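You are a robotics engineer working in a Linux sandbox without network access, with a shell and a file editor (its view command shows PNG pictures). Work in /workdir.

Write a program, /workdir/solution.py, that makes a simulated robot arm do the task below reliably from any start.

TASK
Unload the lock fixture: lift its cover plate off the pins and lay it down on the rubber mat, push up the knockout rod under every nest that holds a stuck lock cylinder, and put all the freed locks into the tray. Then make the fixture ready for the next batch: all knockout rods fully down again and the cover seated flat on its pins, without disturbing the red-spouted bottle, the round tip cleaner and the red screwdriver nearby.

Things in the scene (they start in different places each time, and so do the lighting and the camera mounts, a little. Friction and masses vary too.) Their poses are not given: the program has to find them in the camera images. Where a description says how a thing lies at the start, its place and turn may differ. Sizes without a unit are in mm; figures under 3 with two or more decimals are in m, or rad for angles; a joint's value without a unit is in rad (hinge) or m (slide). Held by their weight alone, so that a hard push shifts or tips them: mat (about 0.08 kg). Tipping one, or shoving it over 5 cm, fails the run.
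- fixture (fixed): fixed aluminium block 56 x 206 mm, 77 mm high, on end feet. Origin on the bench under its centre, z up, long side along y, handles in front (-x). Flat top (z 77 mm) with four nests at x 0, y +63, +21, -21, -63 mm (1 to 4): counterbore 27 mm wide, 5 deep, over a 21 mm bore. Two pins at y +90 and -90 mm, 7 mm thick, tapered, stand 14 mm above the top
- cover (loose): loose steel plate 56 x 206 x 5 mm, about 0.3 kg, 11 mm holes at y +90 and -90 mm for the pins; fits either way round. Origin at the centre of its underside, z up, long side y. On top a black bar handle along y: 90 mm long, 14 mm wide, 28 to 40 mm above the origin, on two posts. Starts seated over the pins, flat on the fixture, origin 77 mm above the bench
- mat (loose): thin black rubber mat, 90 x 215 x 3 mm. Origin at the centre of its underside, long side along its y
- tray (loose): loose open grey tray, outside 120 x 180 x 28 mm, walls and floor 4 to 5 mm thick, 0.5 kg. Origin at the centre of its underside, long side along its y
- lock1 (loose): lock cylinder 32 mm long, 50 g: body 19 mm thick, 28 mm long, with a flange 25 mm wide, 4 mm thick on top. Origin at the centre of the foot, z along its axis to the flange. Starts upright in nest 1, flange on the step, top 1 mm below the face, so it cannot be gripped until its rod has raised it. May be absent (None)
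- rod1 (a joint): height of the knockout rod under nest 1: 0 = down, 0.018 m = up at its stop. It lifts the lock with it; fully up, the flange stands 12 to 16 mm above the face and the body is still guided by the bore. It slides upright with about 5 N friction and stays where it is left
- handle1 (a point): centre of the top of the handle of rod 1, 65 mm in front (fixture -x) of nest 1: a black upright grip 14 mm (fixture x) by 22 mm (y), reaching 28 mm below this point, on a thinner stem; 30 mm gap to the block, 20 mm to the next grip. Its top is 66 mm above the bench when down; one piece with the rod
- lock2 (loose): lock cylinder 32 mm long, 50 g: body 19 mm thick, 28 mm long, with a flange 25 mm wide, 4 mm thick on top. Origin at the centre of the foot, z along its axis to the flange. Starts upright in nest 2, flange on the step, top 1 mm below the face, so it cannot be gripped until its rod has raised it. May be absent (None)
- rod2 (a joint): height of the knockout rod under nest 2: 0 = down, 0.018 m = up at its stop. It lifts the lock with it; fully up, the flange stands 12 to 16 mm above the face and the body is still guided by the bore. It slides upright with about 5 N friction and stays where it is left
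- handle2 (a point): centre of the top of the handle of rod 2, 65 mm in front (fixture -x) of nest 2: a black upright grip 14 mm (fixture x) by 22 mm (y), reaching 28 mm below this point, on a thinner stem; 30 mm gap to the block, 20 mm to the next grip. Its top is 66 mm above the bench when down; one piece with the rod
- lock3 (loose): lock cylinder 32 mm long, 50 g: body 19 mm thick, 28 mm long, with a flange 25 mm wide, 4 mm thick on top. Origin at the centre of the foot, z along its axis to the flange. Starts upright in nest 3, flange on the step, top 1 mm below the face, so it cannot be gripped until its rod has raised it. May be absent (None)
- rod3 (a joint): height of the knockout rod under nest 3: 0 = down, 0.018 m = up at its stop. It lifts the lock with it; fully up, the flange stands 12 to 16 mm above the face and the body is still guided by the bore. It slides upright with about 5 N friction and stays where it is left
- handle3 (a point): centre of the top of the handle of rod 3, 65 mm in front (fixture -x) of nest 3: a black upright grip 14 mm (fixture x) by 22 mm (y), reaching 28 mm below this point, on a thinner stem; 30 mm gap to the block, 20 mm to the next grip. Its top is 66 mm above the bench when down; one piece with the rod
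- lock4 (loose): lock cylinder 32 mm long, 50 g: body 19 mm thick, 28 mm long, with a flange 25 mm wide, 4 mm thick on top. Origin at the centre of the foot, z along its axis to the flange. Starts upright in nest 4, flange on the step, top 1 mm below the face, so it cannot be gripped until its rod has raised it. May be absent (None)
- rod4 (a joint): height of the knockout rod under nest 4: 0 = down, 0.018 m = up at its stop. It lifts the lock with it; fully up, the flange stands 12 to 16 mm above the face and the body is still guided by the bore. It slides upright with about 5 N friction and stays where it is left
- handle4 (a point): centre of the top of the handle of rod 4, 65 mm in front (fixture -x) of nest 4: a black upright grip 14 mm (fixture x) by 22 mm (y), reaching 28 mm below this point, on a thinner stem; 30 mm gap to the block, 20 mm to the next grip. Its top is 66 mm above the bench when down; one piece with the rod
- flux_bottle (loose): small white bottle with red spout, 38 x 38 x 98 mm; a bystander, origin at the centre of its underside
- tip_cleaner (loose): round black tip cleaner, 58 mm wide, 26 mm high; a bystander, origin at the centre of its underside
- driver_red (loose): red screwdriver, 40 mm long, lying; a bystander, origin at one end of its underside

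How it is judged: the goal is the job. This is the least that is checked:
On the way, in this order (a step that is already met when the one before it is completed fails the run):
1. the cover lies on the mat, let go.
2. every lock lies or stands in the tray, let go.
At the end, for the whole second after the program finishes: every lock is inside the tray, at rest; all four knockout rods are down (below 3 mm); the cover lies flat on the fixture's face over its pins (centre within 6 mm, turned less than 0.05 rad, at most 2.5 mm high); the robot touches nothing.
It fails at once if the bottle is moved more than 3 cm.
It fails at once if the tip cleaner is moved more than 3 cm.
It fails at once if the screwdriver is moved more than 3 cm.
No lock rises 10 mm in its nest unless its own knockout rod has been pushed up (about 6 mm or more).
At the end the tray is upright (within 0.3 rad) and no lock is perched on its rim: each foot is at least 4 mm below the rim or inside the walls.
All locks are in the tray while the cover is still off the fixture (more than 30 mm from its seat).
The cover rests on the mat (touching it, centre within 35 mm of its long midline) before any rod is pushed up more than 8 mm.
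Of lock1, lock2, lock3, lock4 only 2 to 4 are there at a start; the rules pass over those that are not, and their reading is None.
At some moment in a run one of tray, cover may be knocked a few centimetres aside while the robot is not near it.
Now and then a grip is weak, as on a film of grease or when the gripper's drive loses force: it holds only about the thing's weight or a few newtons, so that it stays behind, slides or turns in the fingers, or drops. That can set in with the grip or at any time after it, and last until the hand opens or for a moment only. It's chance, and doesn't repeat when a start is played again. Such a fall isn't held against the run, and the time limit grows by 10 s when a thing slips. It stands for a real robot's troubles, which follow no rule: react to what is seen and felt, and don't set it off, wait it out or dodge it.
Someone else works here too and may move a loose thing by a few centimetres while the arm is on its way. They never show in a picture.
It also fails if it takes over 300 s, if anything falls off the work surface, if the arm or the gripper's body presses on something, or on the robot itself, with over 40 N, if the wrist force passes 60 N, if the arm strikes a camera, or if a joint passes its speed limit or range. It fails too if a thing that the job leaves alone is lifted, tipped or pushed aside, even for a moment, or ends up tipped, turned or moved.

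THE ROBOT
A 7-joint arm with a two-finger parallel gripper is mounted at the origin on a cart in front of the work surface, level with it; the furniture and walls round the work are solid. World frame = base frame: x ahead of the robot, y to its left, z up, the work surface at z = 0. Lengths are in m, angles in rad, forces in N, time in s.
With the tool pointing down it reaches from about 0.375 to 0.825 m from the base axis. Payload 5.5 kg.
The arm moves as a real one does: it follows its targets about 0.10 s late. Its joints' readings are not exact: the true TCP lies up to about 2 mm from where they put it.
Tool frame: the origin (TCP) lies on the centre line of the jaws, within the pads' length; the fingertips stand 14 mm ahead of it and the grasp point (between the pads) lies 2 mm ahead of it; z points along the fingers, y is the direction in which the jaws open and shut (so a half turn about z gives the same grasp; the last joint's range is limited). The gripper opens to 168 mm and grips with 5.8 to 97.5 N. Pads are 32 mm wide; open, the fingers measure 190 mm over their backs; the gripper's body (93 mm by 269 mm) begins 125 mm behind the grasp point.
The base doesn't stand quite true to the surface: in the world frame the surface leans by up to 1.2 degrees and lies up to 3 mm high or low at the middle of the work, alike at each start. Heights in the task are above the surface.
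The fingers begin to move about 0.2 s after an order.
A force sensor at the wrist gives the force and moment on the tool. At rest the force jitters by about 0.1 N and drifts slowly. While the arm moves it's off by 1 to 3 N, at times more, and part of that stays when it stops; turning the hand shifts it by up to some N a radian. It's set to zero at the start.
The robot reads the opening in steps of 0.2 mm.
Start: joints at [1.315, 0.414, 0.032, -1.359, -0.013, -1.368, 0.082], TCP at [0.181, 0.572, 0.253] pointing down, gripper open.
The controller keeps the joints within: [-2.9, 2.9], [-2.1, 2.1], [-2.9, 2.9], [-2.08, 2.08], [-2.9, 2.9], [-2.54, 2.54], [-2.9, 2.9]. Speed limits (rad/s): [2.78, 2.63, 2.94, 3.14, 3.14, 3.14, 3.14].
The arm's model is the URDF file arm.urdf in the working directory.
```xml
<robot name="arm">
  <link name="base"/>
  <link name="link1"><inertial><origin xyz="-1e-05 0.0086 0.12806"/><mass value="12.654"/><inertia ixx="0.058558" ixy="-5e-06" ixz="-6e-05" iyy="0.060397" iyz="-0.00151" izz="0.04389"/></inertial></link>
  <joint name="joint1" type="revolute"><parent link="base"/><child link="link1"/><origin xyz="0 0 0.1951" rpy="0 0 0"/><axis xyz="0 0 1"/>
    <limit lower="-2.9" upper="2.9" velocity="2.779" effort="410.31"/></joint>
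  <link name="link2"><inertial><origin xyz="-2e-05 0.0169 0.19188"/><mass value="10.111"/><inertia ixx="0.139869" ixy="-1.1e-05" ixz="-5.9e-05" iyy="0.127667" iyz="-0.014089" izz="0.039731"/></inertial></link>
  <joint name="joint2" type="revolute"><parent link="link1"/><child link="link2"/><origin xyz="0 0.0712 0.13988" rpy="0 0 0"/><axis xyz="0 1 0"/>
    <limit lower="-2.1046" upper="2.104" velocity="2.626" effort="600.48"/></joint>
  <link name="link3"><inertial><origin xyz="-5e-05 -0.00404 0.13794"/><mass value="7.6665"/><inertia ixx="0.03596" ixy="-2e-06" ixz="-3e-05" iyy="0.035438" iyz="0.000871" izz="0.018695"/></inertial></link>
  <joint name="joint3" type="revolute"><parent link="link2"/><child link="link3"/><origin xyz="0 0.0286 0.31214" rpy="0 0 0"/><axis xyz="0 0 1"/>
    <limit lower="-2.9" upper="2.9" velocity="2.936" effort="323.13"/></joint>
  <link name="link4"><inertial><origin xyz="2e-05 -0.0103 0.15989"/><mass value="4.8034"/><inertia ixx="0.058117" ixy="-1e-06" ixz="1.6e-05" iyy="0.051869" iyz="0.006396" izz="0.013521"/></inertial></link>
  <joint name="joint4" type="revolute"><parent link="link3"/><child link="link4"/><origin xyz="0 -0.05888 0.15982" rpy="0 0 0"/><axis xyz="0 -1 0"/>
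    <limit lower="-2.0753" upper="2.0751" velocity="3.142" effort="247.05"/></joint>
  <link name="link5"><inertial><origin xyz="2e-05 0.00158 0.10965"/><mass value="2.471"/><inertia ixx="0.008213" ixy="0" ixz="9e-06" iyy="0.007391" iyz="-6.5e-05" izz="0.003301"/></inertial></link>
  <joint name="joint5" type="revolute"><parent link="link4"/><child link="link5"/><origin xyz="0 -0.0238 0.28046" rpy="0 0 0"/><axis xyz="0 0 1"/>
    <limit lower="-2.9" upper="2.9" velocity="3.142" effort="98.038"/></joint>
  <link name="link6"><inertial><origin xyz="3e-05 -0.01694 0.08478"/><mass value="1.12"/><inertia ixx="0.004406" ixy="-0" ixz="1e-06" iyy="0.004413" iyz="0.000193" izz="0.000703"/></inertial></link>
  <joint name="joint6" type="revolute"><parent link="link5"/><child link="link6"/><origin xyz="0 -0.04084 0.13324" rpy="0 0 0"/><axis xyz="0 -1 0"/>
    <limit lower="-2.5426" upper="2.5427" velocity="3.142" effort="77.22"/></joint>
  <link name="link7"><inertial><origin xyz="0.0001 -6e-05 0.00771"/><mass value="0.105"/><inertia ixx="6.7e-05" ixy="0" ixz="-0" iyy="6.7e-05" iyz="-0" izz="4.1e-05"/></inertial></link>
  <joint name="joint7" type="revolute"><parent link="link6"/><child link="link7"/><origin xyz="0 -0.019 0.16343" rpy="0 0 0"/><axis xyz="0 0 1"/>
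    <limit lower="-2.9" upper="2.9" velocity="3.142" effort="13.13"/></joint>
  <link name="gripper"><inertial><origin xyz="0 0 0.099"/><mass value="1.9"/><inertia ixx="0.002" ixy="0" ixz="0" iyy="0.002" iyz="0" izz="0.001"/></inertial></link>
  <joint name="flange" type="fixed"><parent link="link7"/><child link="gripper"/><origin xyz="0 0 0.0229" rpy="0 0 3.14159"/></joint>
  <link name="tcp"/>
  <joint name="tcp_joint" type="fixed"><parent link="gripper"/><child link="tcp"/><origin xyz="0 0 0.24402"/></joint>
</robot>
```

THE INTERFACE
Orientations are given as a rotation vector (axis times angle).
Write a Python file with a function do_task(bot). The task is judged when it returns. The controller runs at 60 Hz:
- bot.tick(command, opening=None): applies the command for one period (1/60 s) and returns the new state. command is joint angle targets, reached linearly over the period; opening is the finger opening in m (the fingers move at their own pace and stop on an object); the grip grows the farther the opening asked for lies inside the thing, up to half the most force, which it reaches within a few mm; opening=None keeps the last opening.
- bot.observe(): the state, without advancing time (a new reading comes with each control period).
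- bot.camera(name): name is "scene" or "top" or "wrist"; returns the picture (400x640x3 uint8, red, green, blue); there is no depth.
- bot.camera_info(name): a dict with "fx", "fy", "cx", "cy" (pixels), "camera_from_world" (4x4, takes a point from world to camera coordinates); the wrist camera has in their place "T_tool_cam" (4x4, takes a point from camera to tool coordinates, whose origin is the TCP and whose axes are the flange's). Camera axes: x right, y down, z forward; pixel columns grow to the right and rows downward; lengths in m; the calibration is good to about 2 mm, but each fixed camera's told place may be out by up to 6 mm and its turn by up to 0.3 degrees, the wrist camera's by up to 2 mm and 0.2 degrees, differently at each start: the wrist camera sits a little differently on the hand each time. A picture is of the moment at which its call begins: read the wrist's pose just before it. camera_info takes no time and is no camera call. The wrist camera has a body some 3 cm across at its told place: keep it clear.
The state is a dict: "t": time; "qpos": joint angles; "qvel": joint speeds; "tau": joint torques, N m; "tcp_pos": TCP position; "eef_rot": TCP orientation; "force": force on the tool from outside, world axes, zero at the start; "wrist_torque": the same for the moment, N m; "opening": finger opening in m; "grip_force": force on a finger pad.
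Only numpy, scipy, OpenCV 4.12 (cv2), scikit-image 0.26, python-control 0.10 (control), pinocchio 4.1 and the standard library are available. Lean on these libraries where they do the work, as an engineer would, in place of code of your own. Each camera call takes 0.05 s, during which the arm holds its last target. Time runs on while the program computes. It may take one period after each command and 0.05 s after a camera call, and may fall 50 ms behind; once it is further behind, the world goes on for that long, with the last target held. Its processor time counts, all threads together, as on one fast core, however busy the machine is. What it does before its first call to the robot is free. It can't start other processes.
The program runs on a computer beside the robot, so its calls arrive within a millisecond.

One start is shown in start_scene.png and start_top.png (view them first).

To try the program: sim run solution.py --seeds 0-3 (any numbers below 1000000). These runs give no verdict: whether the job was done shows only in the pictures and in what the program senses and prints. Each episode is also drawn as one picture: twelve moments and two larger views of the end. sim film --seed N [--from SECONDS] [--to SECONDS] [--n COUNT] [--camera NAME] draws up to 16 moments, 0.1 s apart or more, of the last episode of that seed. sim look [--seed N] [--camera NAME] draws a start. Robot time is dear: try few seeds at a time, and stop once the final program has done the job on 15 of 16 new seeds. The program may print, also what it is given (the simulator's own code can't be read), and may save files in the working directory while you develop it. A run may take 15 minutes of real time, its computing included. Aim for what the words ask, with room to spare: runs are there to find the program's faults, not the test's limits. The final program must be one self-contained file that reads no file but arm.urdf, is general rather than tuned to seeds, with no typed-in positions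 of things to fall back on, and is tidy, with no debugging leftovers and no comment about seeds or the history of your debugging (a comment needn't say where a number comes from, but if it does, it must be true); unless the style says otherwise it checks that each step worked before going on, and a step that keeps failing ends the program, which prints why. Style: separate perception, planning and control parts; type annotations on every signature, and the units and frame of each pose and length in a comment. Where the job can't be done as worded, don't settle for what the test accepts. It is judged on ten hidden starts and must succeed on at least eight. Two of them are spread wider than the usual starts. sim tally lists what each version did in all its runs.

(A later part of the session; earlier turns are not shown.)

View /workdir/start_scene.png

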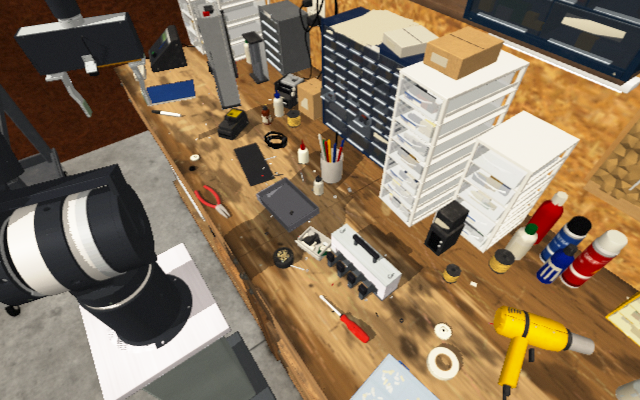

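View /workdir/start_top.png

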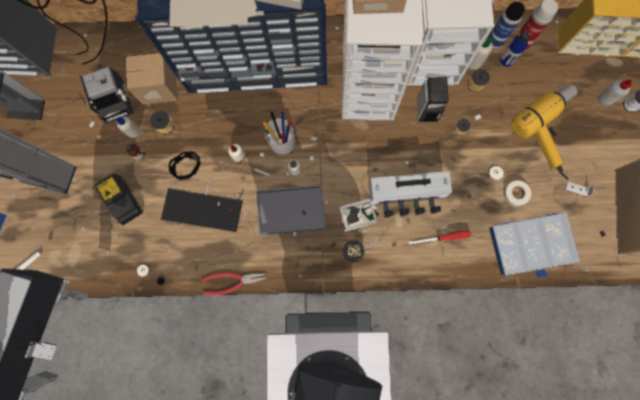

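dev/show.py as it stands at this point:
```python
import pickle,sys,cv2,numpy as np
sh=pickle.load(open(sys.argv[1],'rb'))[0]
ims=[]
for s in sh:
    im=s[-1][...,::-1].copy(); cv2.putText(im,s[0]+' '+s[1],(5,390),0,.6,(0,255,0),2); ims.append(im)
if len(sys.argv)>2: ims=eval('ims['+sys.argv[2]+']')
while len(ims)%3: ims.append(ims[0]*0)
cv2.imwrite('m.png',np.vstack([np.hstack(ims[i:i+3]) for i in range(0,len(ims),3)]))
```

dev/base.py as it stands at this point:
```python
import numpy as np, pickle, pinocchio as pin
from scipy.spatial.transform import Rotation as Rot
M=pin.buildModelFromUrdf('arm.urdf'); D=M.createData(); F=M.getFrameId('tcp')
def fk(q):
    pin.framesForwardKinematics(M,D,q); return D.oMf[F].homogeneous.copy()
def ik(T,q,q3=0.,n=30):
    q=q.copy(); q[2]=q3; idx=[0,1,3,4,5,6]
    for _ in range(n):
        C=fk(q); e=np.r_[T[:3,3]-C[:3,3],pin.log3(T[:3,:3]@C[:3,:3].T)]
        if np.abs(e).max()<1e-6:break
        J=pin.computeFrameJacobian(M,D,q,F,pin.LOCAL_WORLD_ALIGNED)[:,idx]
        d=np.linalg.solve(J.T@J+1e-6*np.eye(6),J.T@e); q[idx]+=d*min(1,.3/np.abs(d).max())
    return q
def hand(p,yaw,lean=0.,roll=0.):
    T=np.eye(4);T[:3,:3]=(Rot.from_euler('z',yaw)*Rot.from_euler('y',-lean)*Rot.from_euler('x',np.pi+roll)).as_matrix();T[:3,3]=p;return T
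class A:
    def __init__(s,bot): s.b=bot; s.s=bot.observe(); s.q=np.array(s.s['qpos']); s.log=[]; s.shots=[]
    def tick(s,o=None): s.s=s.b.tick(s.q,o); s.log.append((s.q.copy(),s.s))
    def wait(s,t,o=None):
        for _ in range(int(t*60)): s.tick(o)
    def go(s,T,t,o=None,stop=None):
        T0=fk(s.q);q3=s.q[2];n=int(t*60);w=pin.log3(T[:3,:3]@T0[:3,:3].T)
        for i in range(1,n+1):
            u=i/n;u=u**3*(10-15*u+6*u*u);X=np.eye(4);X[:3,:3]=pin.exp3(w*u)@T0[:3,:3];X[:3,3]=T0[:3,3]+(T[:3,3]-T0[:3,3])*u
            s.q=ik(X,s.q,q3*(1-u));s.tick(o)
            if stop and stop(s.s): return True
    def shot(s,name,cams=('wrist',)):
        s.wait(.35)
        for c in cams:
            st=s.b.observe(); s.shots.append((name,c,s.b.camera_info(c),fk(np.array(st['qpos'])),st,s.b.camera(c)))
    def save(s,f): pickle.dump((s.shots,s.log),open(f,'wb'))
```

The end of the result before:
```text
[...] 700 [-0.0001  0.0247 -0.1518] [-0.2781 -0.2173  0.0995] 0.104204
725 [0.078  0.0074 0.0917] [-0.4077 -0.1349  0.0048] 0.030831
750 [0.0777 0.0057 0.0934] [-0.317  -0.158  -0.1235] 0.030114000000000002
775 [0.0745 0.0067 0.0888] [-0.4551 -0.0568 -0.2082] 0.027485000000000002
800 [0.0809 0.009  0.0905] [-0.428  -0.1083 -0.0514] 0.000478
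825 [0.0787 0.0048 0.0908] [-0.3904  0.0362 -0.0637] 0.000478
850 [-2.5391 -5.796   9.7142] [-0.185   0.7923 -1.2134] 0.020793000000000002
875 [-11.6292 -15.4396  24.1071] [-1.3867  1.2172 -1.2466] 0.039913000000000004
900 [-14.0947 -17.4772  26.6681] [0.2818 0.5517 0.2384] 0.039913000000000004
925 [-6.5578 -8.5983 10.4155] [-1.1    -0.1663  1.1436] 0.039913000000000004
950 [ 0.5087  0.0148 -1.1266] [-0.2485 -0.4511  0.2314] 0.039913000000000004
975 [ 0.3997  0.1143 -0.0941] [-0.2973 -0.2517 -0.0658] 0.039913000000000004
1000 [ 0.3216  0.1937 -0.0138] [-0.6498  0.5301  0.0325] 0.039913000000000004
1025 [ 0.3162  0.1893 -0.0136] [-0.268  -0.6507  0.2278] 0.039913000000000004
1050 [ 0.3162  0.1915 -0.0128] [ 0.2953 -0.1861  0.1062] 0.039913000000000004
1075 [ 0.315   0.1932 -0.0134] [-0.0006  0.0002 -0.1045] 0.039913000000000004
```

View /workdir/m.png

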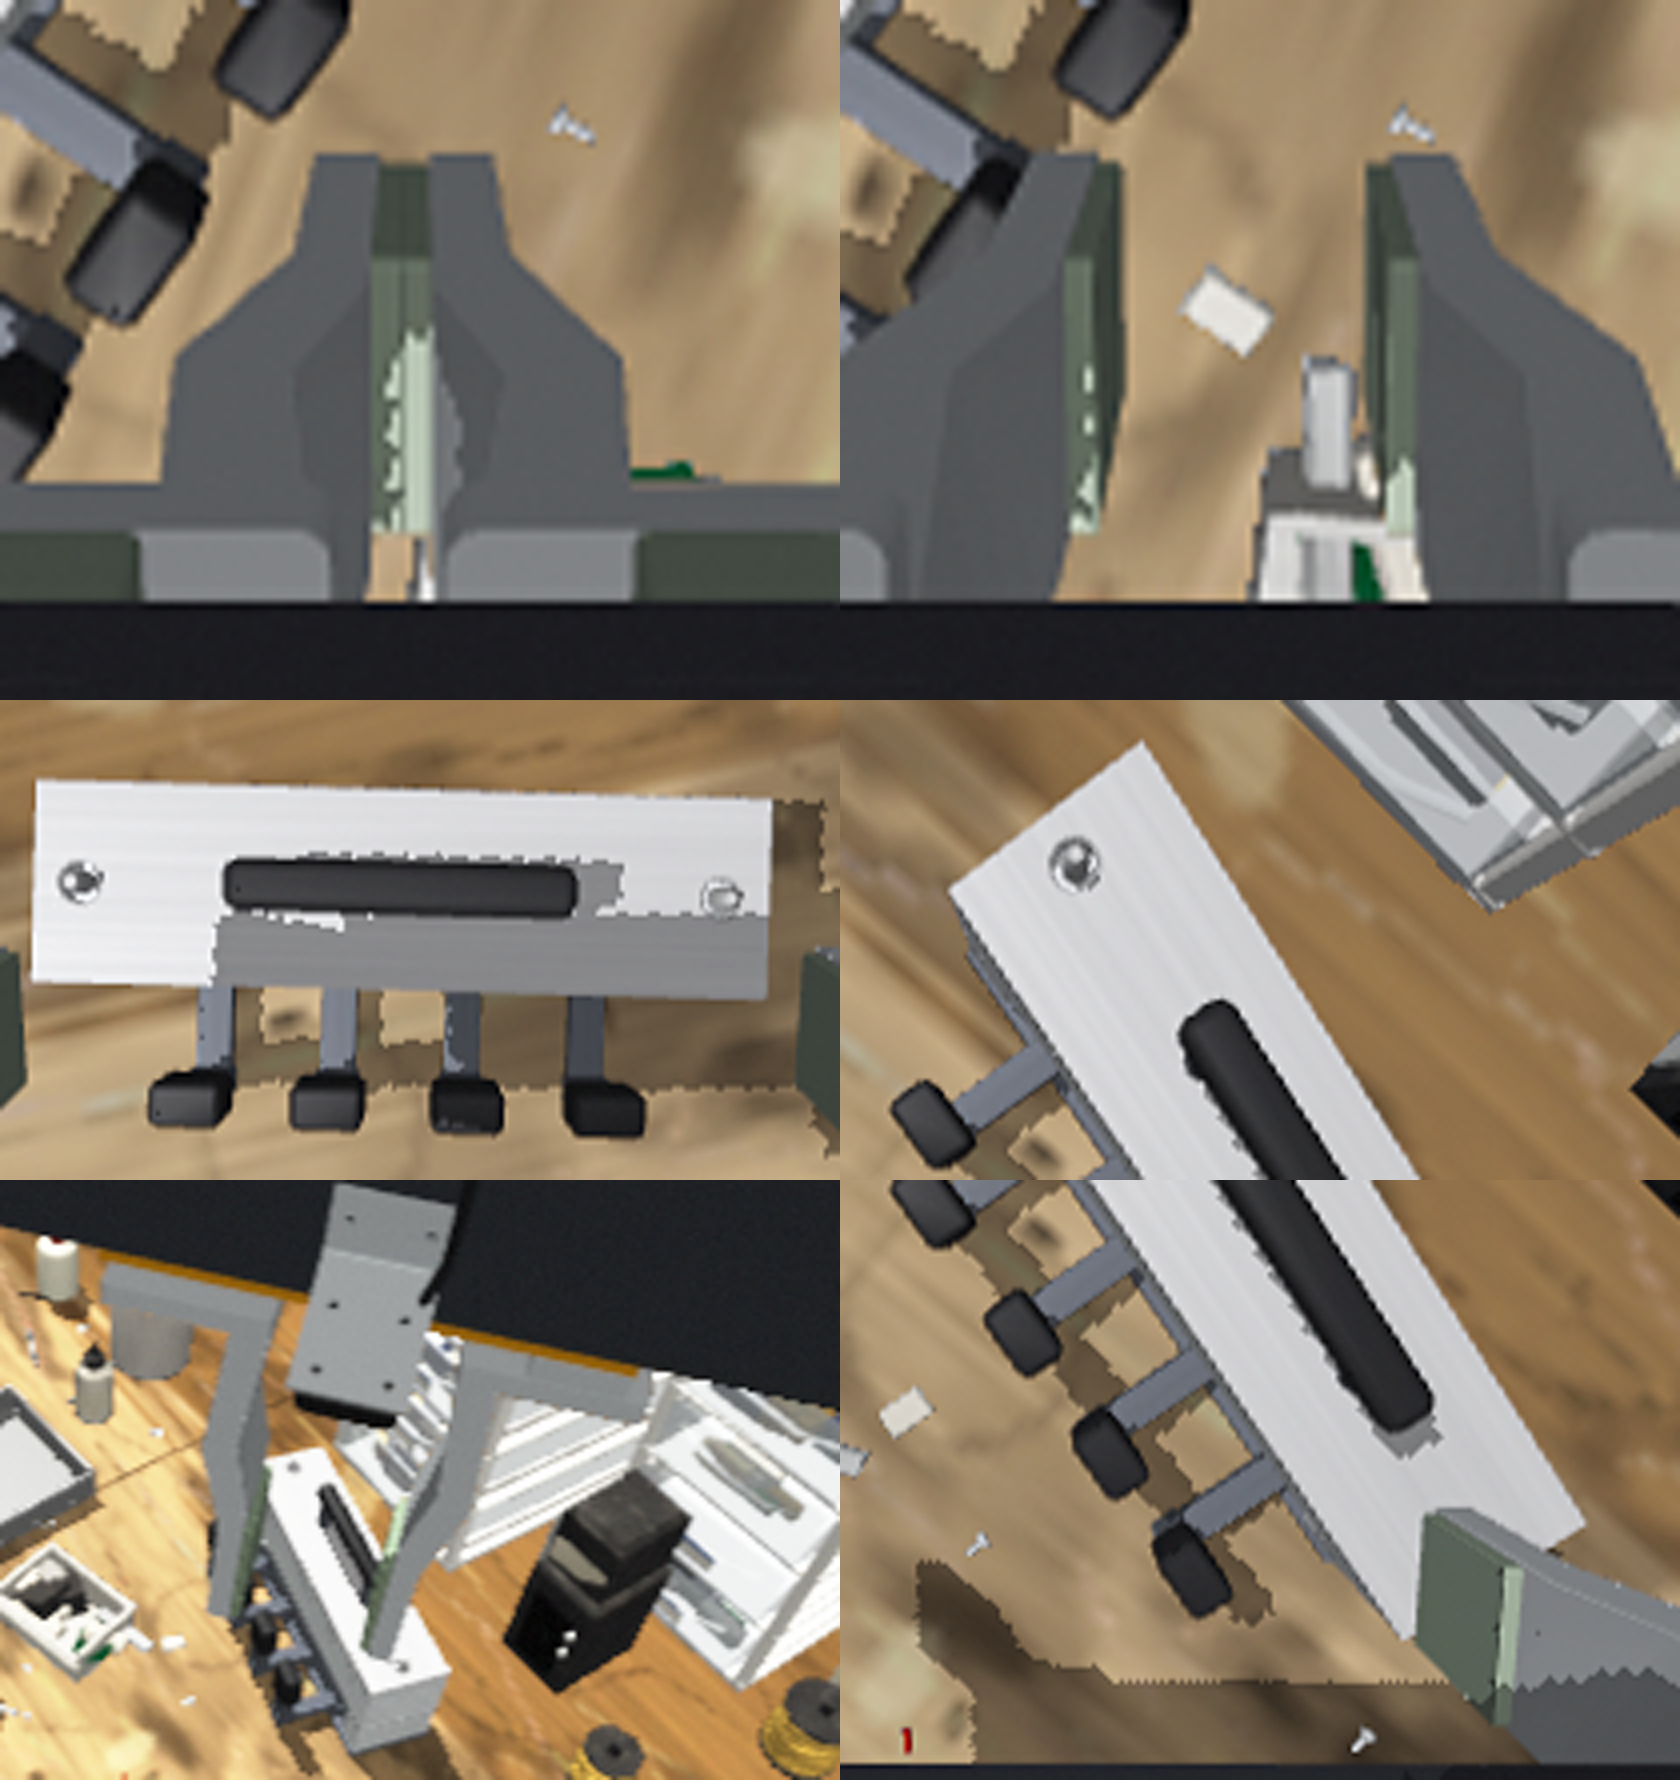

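```bash
cd /workdir; python - <<'E'
import pickle,cv2,numpy as np
from scipy.optimize import least_squares
from scipy.spatial.transform import Rotation as Rot
np.set_printoptions(precision=4,suppress=True,linewidth=150)
sh,log=pickle.load(open('dev/p1.pkl','rb'))
def proj(i,P):
    ci=sh[i][2];T=np.linalg.inv(sh[i][3]@ci['T_tool_cam']);p=P@T[:3,:3].T+T[:3,3];return p[:,:2]/p[:,2:]*ci['fx']+[ci['cx'],ci['cy']]
C=np.array([[.028,.103,0],[.028,-.103,0],[-.028,-.103,0],[-.028,.103,0]])
a=np.array([[38,780],[772,800],[766,999],[32,982]],float);a=(a-[0,700])/4+[215,140]-.5
b=np.array([[1143-840,741-700],[1585-840,1524-1180+400],[949-840,890-700]])/4+[270,20]-.5
def r(x):
    P=C@Rot.from_rotvec(x[3:]).as_matrix().T+x[:3]
    return np.r_[(proj(5,P)-a).ravel(),(proj(9,P[[0,1,3]])-b).ravel()]
s=least_squares(r,[.63,-.2,.08,0,0,-.2]);print(s.x,s.fun)
ims=[]
for i in [1,2,3,4]+list(range(7,31)):
    im=cv2.imread(f'pics/look_{i}.png').astype('f4')[90:310,100:560]
    w=(im[...,2]-im[...,0])/(im.sum(2)+10); g=im.mean(2)
    print(i,np.percentile(w,[3,10,25,50,90]),np.median(g),np.percentile(g,[1,99]))
    ims.append(np.clip(w/.3*255,0,255))
cv2.imwrite('m2.png',np.vstack([np.hstack(ims[i:i+4]) for i in range(0,28,4)]))
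E
```

View /workdir/m2.png

```text
[ 0.6208 -0.1959  0.0853  0.0138 -0.0283 -0.2563] [-0.2696 -0.7745  0.6085 -0.4678  0.4737 -0.4398  0.1655 -0.9398 -0.5847 -0.0065 -0.9009  0.3059 -0.8635  0.3191]
1 [-0.0203  0.      0.04    0.1364  0.1869] 100.333336 [ 32.6667 178.6667]
2 [0.     0.0167 0.0397 0.1543 0.2038] 99.333336 [ 35. 176.]
3 [-0.016   0.0075  0.0304  0.1433  0.1958] 103.333336 [ 30.6667 178.6667]
4 [-0.0204  0.      0.0255  0.1331  0.1847] 101.0 [ 33.6667 180.    ]
7 [-0.0304 -0.0067  0.0392  0.1422  0.1974] 105.0 [ 29.     194.3367]
8 [-0.024  -0.003   0.0354  0.1553  0.2089] 101.0 [ 27.3333 192.    ]
9 [-0.0201  0.      0.0443  0.1326  0.1818] 91.666664 [ 38.3333 175.6667]
10 [-0.0167  0.      0.026   0.1393  0.1938] 92.0 [ 29.6667 163.3333]
11 [-0.0205 -0.0076  0.0433  0.1663  0.2182] 104.333336 [ 29. 209.]
12 [-0.0127  0.      0.0346  0.1436  0.1979] 101.666664 [ 34.3333 190.6667]
13 [-0.0135  0.0091  0.0478  0.1429  0.1875] 108.0 [ 45. 192.]
14 [-0.0257 -0.0041  0.0463  0.1377  0.19  ] 93.666664 [ 29.3333 184.    ]
15 [-0.0223 -0.002   0.026   0.1359  0.1908] 101.666664 [ 32.3333 213.6667]
16 [-0.0174  0.0028  0.0427  0.1303  0.1744] 103.333336 [ 44.6667 190.    ]
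17 [-0.0182  0.      0.053   0.1439  0.1957] 102.333336 [ 34.6667 187.3333]
18 [-0.009   0.0059  0.0774  0.1429  0.1915] 105.0 [ 47.3333 204.6667]
19 [-0.0179 -0.0043  0.0235  0.1411  0.1966] 103.333336 [ 32.3333 202.3333]
20 [0.0141 0.0255 0.0733 0.1609 0.2038] 92.333336 [ 39.6667 161.    ]
21 [-0.012   0.0031  0.0412  0.1432  0.1938] 95.333336 [ 32.6667 170.    ]
22 [-0.0166  0.0057  0.0476  0.1385  0.1884] 96.0 [ 40.3333 177.3333]
23 [-0.014   0.0041  0.0348  0.1321  0.1803] 89.666664 [ 38.3333 155.3333]
24 [-0.0201  0.0025  0.0542  0.1333  0.1815] 97.333336 [ 41.     181.3333]
25 [-0.025   0.      0.0429  0.1508  0.2052] 104.666664 [ 29.3333 211.3333]
26 [-0.009   0.0166  0.0385  0.1512  0.2008] 87.333336 [ 29.3333 159.6667]
27 [-0.0197  0.      0.0333  0.1399  0.197 ] 96.0 [ 28. 181.]
28 [-0.0127  0.0136  0.0526  0.1359  0.1806] 102.333336 [ 45.3333 180.6667]
29 [-0.0247 -0.009   0.0303  0.1277  0.1774] 98.666664 [ 36.     179.3333]
30 [-0.015  -0.0027  0.0211  0.1401  0.1933] 95.0 [ 31.6667 177.    ]
[ WARN:0@2.342] global loadsave.cpp:1063 imwrite_ Unsupported depth image for selected encoder is fallbacked to CV_8U.
```

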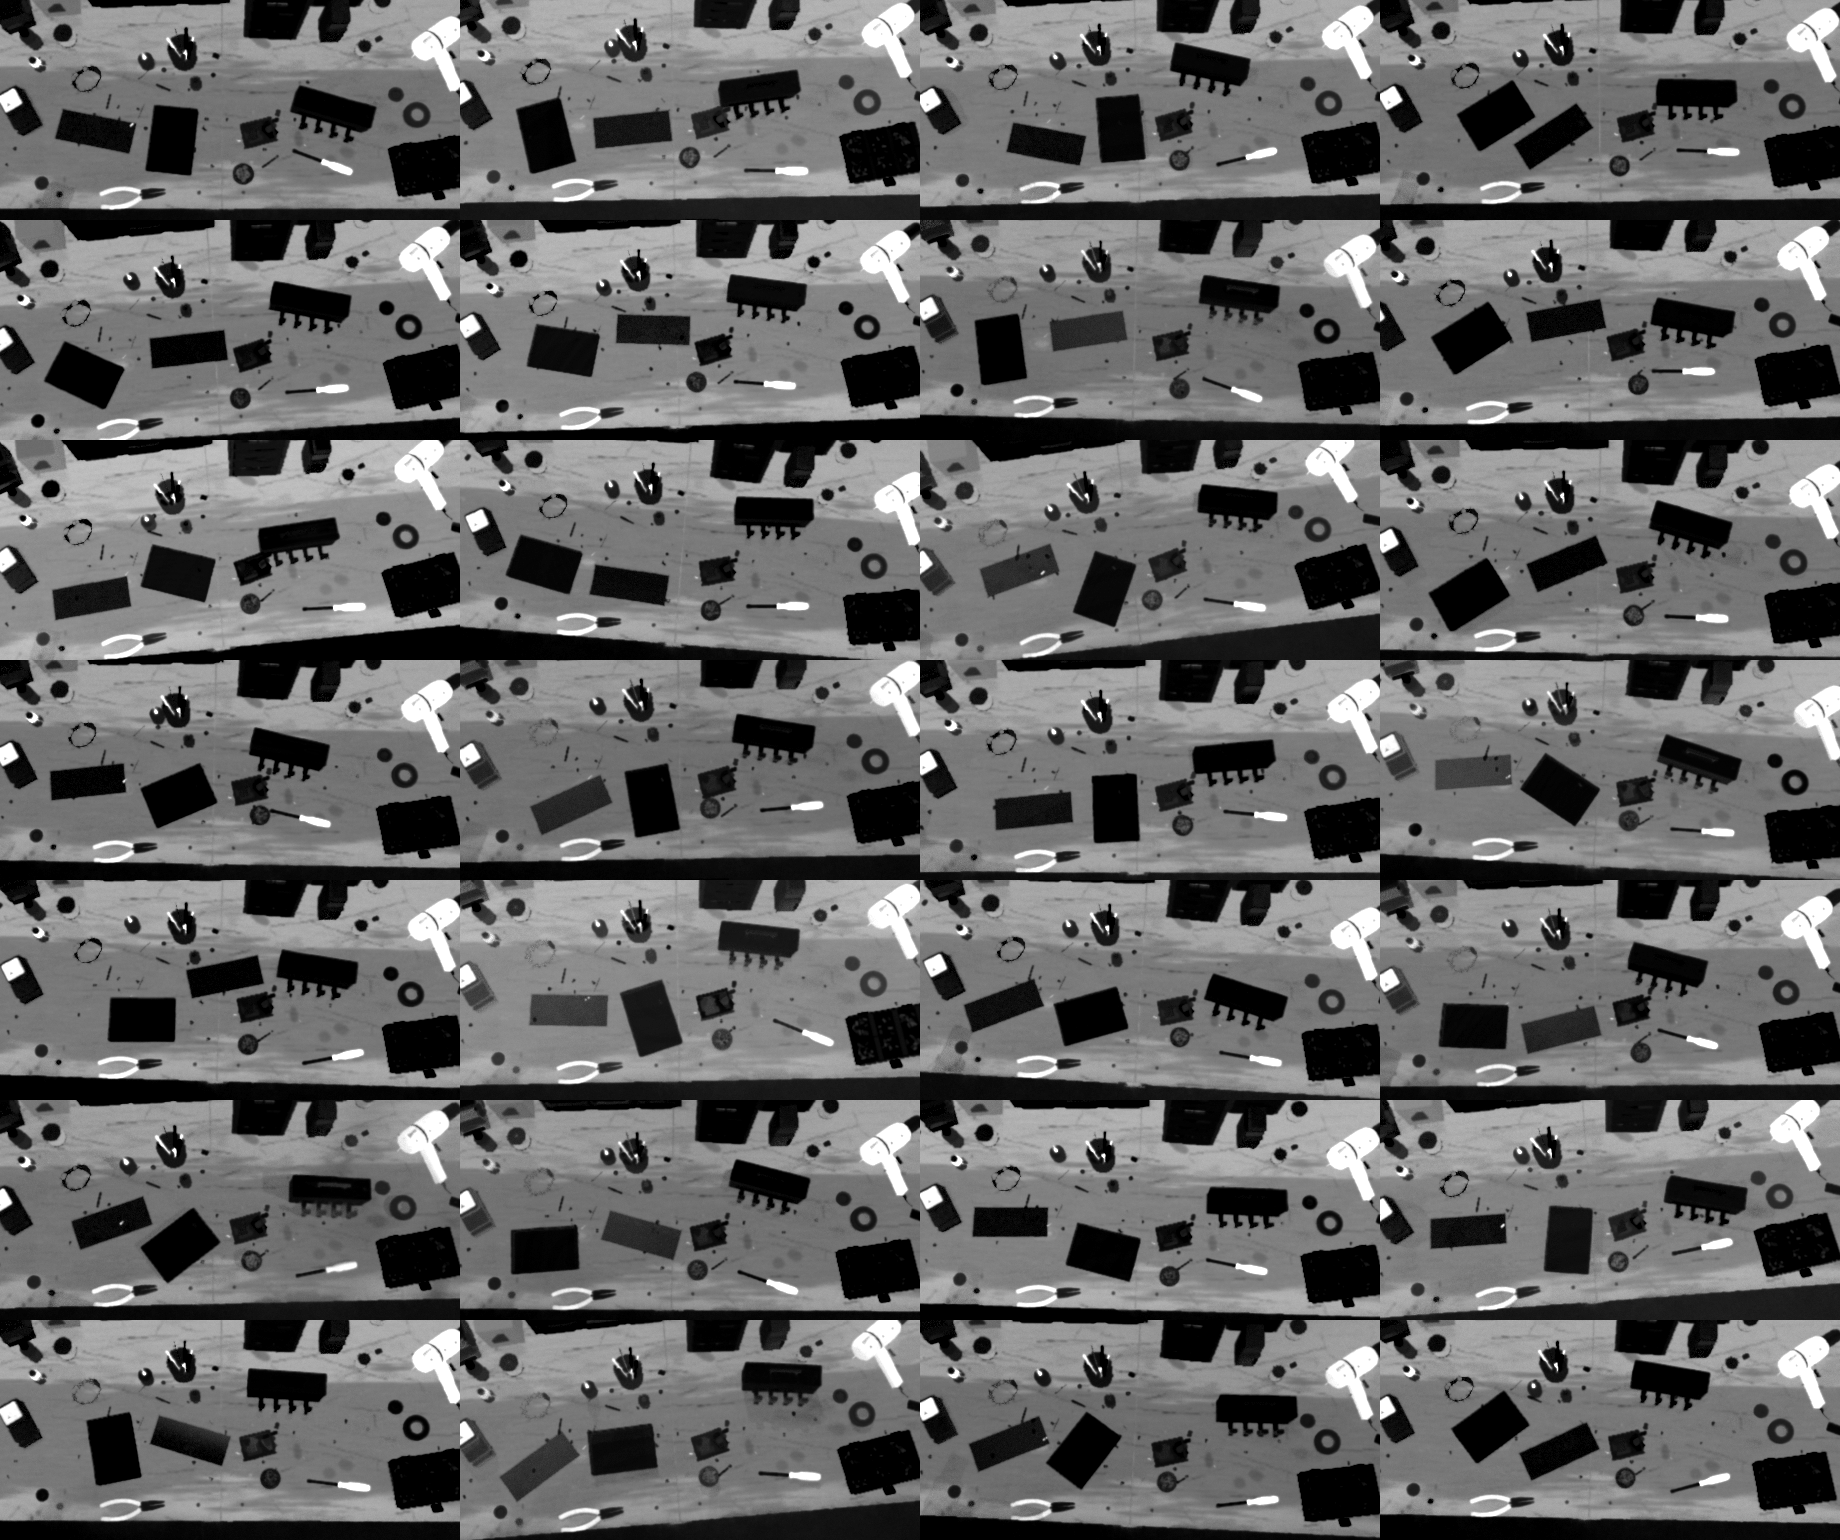

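```bash
cd /workdir; sed -i 's/def go(s,T,t,o=None,stop=None):/def go(s,T,t,o=None,stop=None,e=-.6):/; s/q3\*(1-u))/q3*(1-u)+e*u)/' dev/base.py
cat dev/base.py > dev/p2.py; cat >> dev/p2.py <<'E'
def do_task(bot):
    np.set_printoptions(precision=4,suppress=True)
    a=A(bot); Y=-.256; R=Rot.from_euler('z',Y).as_matrix(); O=np.array([.6208,-.1959,.0033])
    P=lambda x,y,z:O+R@[x,y,z]
    marks=[]
    def mk(n): marks.append((n,len(a.log))); print(n,len(a.log),a.s['tcp_pos'],a.s['force'],a.s['opening'],a.s['grip_force'])
    def creep(d,v,lim):
        T=fk(a.q); f0=a.s['force'].copy()
        for i in range(int(abs(d)/v*60)):
            T[2,3]+=np.sign(d)*v/60; a.q=ik(T,a.q,a.q[2]); a.tick()
            if abs(a.s['force'][2]-f0[2])>lim: break
        a.wait(.3)
    a.go(hand([.45,.2,.2],0),2); a.go(hand(P(-.05,0,.16),Y),1.8,.11)
    a.go(hand(P(-.06,0,.15),Y-.7),1); a.shot('c-'); a.go(hand(P(-.06,0,.15),Y+.7),1.3); a.shot('c+'); a.go(hand(P(-.06,0,.15),Y),1); a.shot('c0')
    a.go(hand(P(0,0,.15),Y,.1),1); a.go(hand(P(0,0,.107),Y,.1),1); a.shot('pre'); mk('pre')
    for o in np.arange(.098,.085,-.001): a.wait(.25,o); mk('close %.3f'%o)
    a.go(hand(P(0,0,.15),Y,.1),1.2); a.shot('held'); mk('held')
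    a.go(hand([.44,.26,.15],-.21,.1),2); a.shot('overmat'); a.go(hand([.44,.26,.05],-.21,.1),1.2); mk('mat')
    creep(-.035,.008,6); mk('down'); a.wait(.7,.11); a.go(hand([.44,.26,.15],-.21,0),1.2); a.shot('onmat',('wrist','top'))
    a.go(hand(P(-.03,0,.15),Y),2,.031); a.shot('open',('wrist',))
    a.go(hand(P(-.065,.021,.09),Y),1); a.shot('overh'); mk('overh'); creep(-.03,.02,5); mk('onh')
    for o in np.arange(.024,.0175,-.001): a.wait(.25,o); mk('close %.3f'%o)
    creep(.024,.008,14); mk('up'); a.wait(.6,.031); a.go(hand(P(-.065,.021,.13),Y),1); a.shot('raised',('wrist','scene'))
    a.go(hand(P(0,.021,.13),Y,.1),1,.035); a.shot('hover'); a.go(hand(P(0,.021,.103),Y,.1),.8); creep(-.02,.006,4); mk('face')
    creep(.003,.01,50); a.wait(.8,.022); mk('lock'); creep(.035,.03,10); a.shot('lockheld'); mk('lifted')
    a.go(hand([.50,-.2,.13],0),1.2); a.shot('before',('wrist','top')); a.wait(1.5,.04); a.shot('dropped'); a.wait(1.5); a.shot('dropped2',('wrist','scene'))
    a.save('dev/p2.pkl')
E
sim run dev/p2.py --seeds 2; python dev/show.py dev/p2.pkl
```

View /workdir/m.png

```text
seed 2: ran (47.6 s, 0.07 s of it while the program computed)
  peaks (forces smoothed over 0.04 s; joint_speed as a share of its limit): {'wrist_N': 38.99, 'joint_speed': 0.63}; upsets: ['mat was moved 19 mm at 16.9 s']
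  printed:
    pre 630 [ 0.6208 -0.1961  0.1102] [-0.3032 -0.262  -0.0182] 0.10994000000000001 0.0
    close 0.098 645 [ 0.6208 -0.196   0.1102] [-0.3517 -0.332   0.0691] 0.10516 0.0
    close 0.097 660 [ 0.6206 -0.196   0.1101] [-0.3146 -0.0499  0.2234] 0.097273 0.0
    close 0.096 675 [ 0.6206 -0.196   0.11  ] [-0.3335 -0.4099 -0.1101] 0.096317 0.0
    close 0.095 690 [ 0.6206 -0.196   0.11  ] [-0.3368 -0.2494  0.0471] 0.095361 0.0
    close 0.094 705 [ 0.6206 -0.196   0.11  ] [-0.3091 -0.3364  0.218 ] 0.094405 0.0
    close 0.093 720 [ 0.6206 -0.196   0.11  ] [-0.3592  0.1181  0.0717] 0.093449 0.19069702830165625
    close 0.092 735 [ 0.6206 -0.196   0.11  ] [-0.1821  0.0436 -0.1044] 0.092254 0.19117268733680248
    close 0.091 750 [ 0.6206 -0.196   0.11  ] [-0.1101 -0.177   0.0768] 0.091298 0.19010053016245365
    close 0.090 765 [ 0.6206 -0.196   0.11  ] [-0.0824 -0.1287  0.0352] 0.090342 0.1896333508193493
    close 0.089 780 [ 0.6206 -0.196   0.11  ] [-0.3084 -0.5125 -0.3354] 0.08962500000000001 27.27522701025009
    close 0.088 795 [ 0.6206 -0.196   0.11  ] [-0.5247 -0.7151 -0.3617] 0.08938600000000001 48.751882910728455
    close 0.087 810 [ 0.6206 -0.196   0.11  ] [-0.4204 -0.7475 -0.3706] 0.08938600000000001 48.75095844268799
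    close 0.086 825 [ 0.6206 -0.196   0.11  ] [-0.4155 -0.6673 -0.4012] 0.08938600000000001 48.75020921230316
    held 918 [ 0.6207 -0.1957  0.1532] [-0.3933  0.0815 -2.2356] 0.08938600000000001 48.751126527786255
    mat 1131 [0.4398 0.2596 0.0501] [-0.2912 -0.2977 -2.9599] 0.08938600000000001 48.75184178352356
    down 1276 [0.4401 0.26   0.0337] [-6.6565  1.2808 38.4716] 0.08938600000000001 48.72337460517883
    overh 1633 [ 0.5639 -0.1587  0.0938] [-0.2944 -0.2804  0.1527] 0.03107 0.0
    onh 1741 [ 0.5631 -0.1589  0.063 ] [-0.5089 -0.1914  0.1306] 0.03107 0.0
    close 0.024 1756 [ 0.563  -0.1592  0.063 ] [-0.4922 -0.1328  0.1878] 0.027246 0.0
    close 0.023 1771 [ 0.5633 -0.1581  0.0628] [-5.3478 15.8482 11.6925] 0.023422000000000002 7.342614680528641
    close 0.022 1786 [ 0.5635 -0.1577  0.0628] [-7.0984 21.3326 15.8607] 0.022466 9.690088927745819
    close 0.021 1801 [ 0.5636 -0.1575  0.0627] [-7.4375 23.2881 16.9696] 0.021749 33.682780265808105
    close 0.020 1816 [ 0.5636 -0.1575  0.0627] [-7.5322 22.9004 17.0502] 0.021749 48.754541873931885
    close 0.019 1831 [ 0.5636 -0.1575  0.0627] [-7.4278 22.8666 16.9128] 0.021749 48.7548691034317
    close 0.018 1846 [ 0.5636 -0.1575  0.0627] [-7.3385 22.7624 16.9565] 0.021749 48.75508189201355
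    up 1888 [ 0.5636 -0.1574  0.063 ] [ 1.7955 14.6739 -6.1044] 0.021749 48.75012695789337
    face 2271 [ 0.6261 -0.1757  0.0949] [-3.1046  0.725  14.5928] 0.034894 7.32575298758519
    lock 2355 [ 0.6263 -0.1752  0.0949] [ 0.3419  5.005  14.0957] 0.022227 7.048590183378565
    lifted 2402 [ 0.6262 -0.1752  0.1012] [-0.3757 -0.113  -0.1438] 0.021988 0.0
seed 2 drawn, picture: /workdir/pics/film_3_2.png
1 run
```

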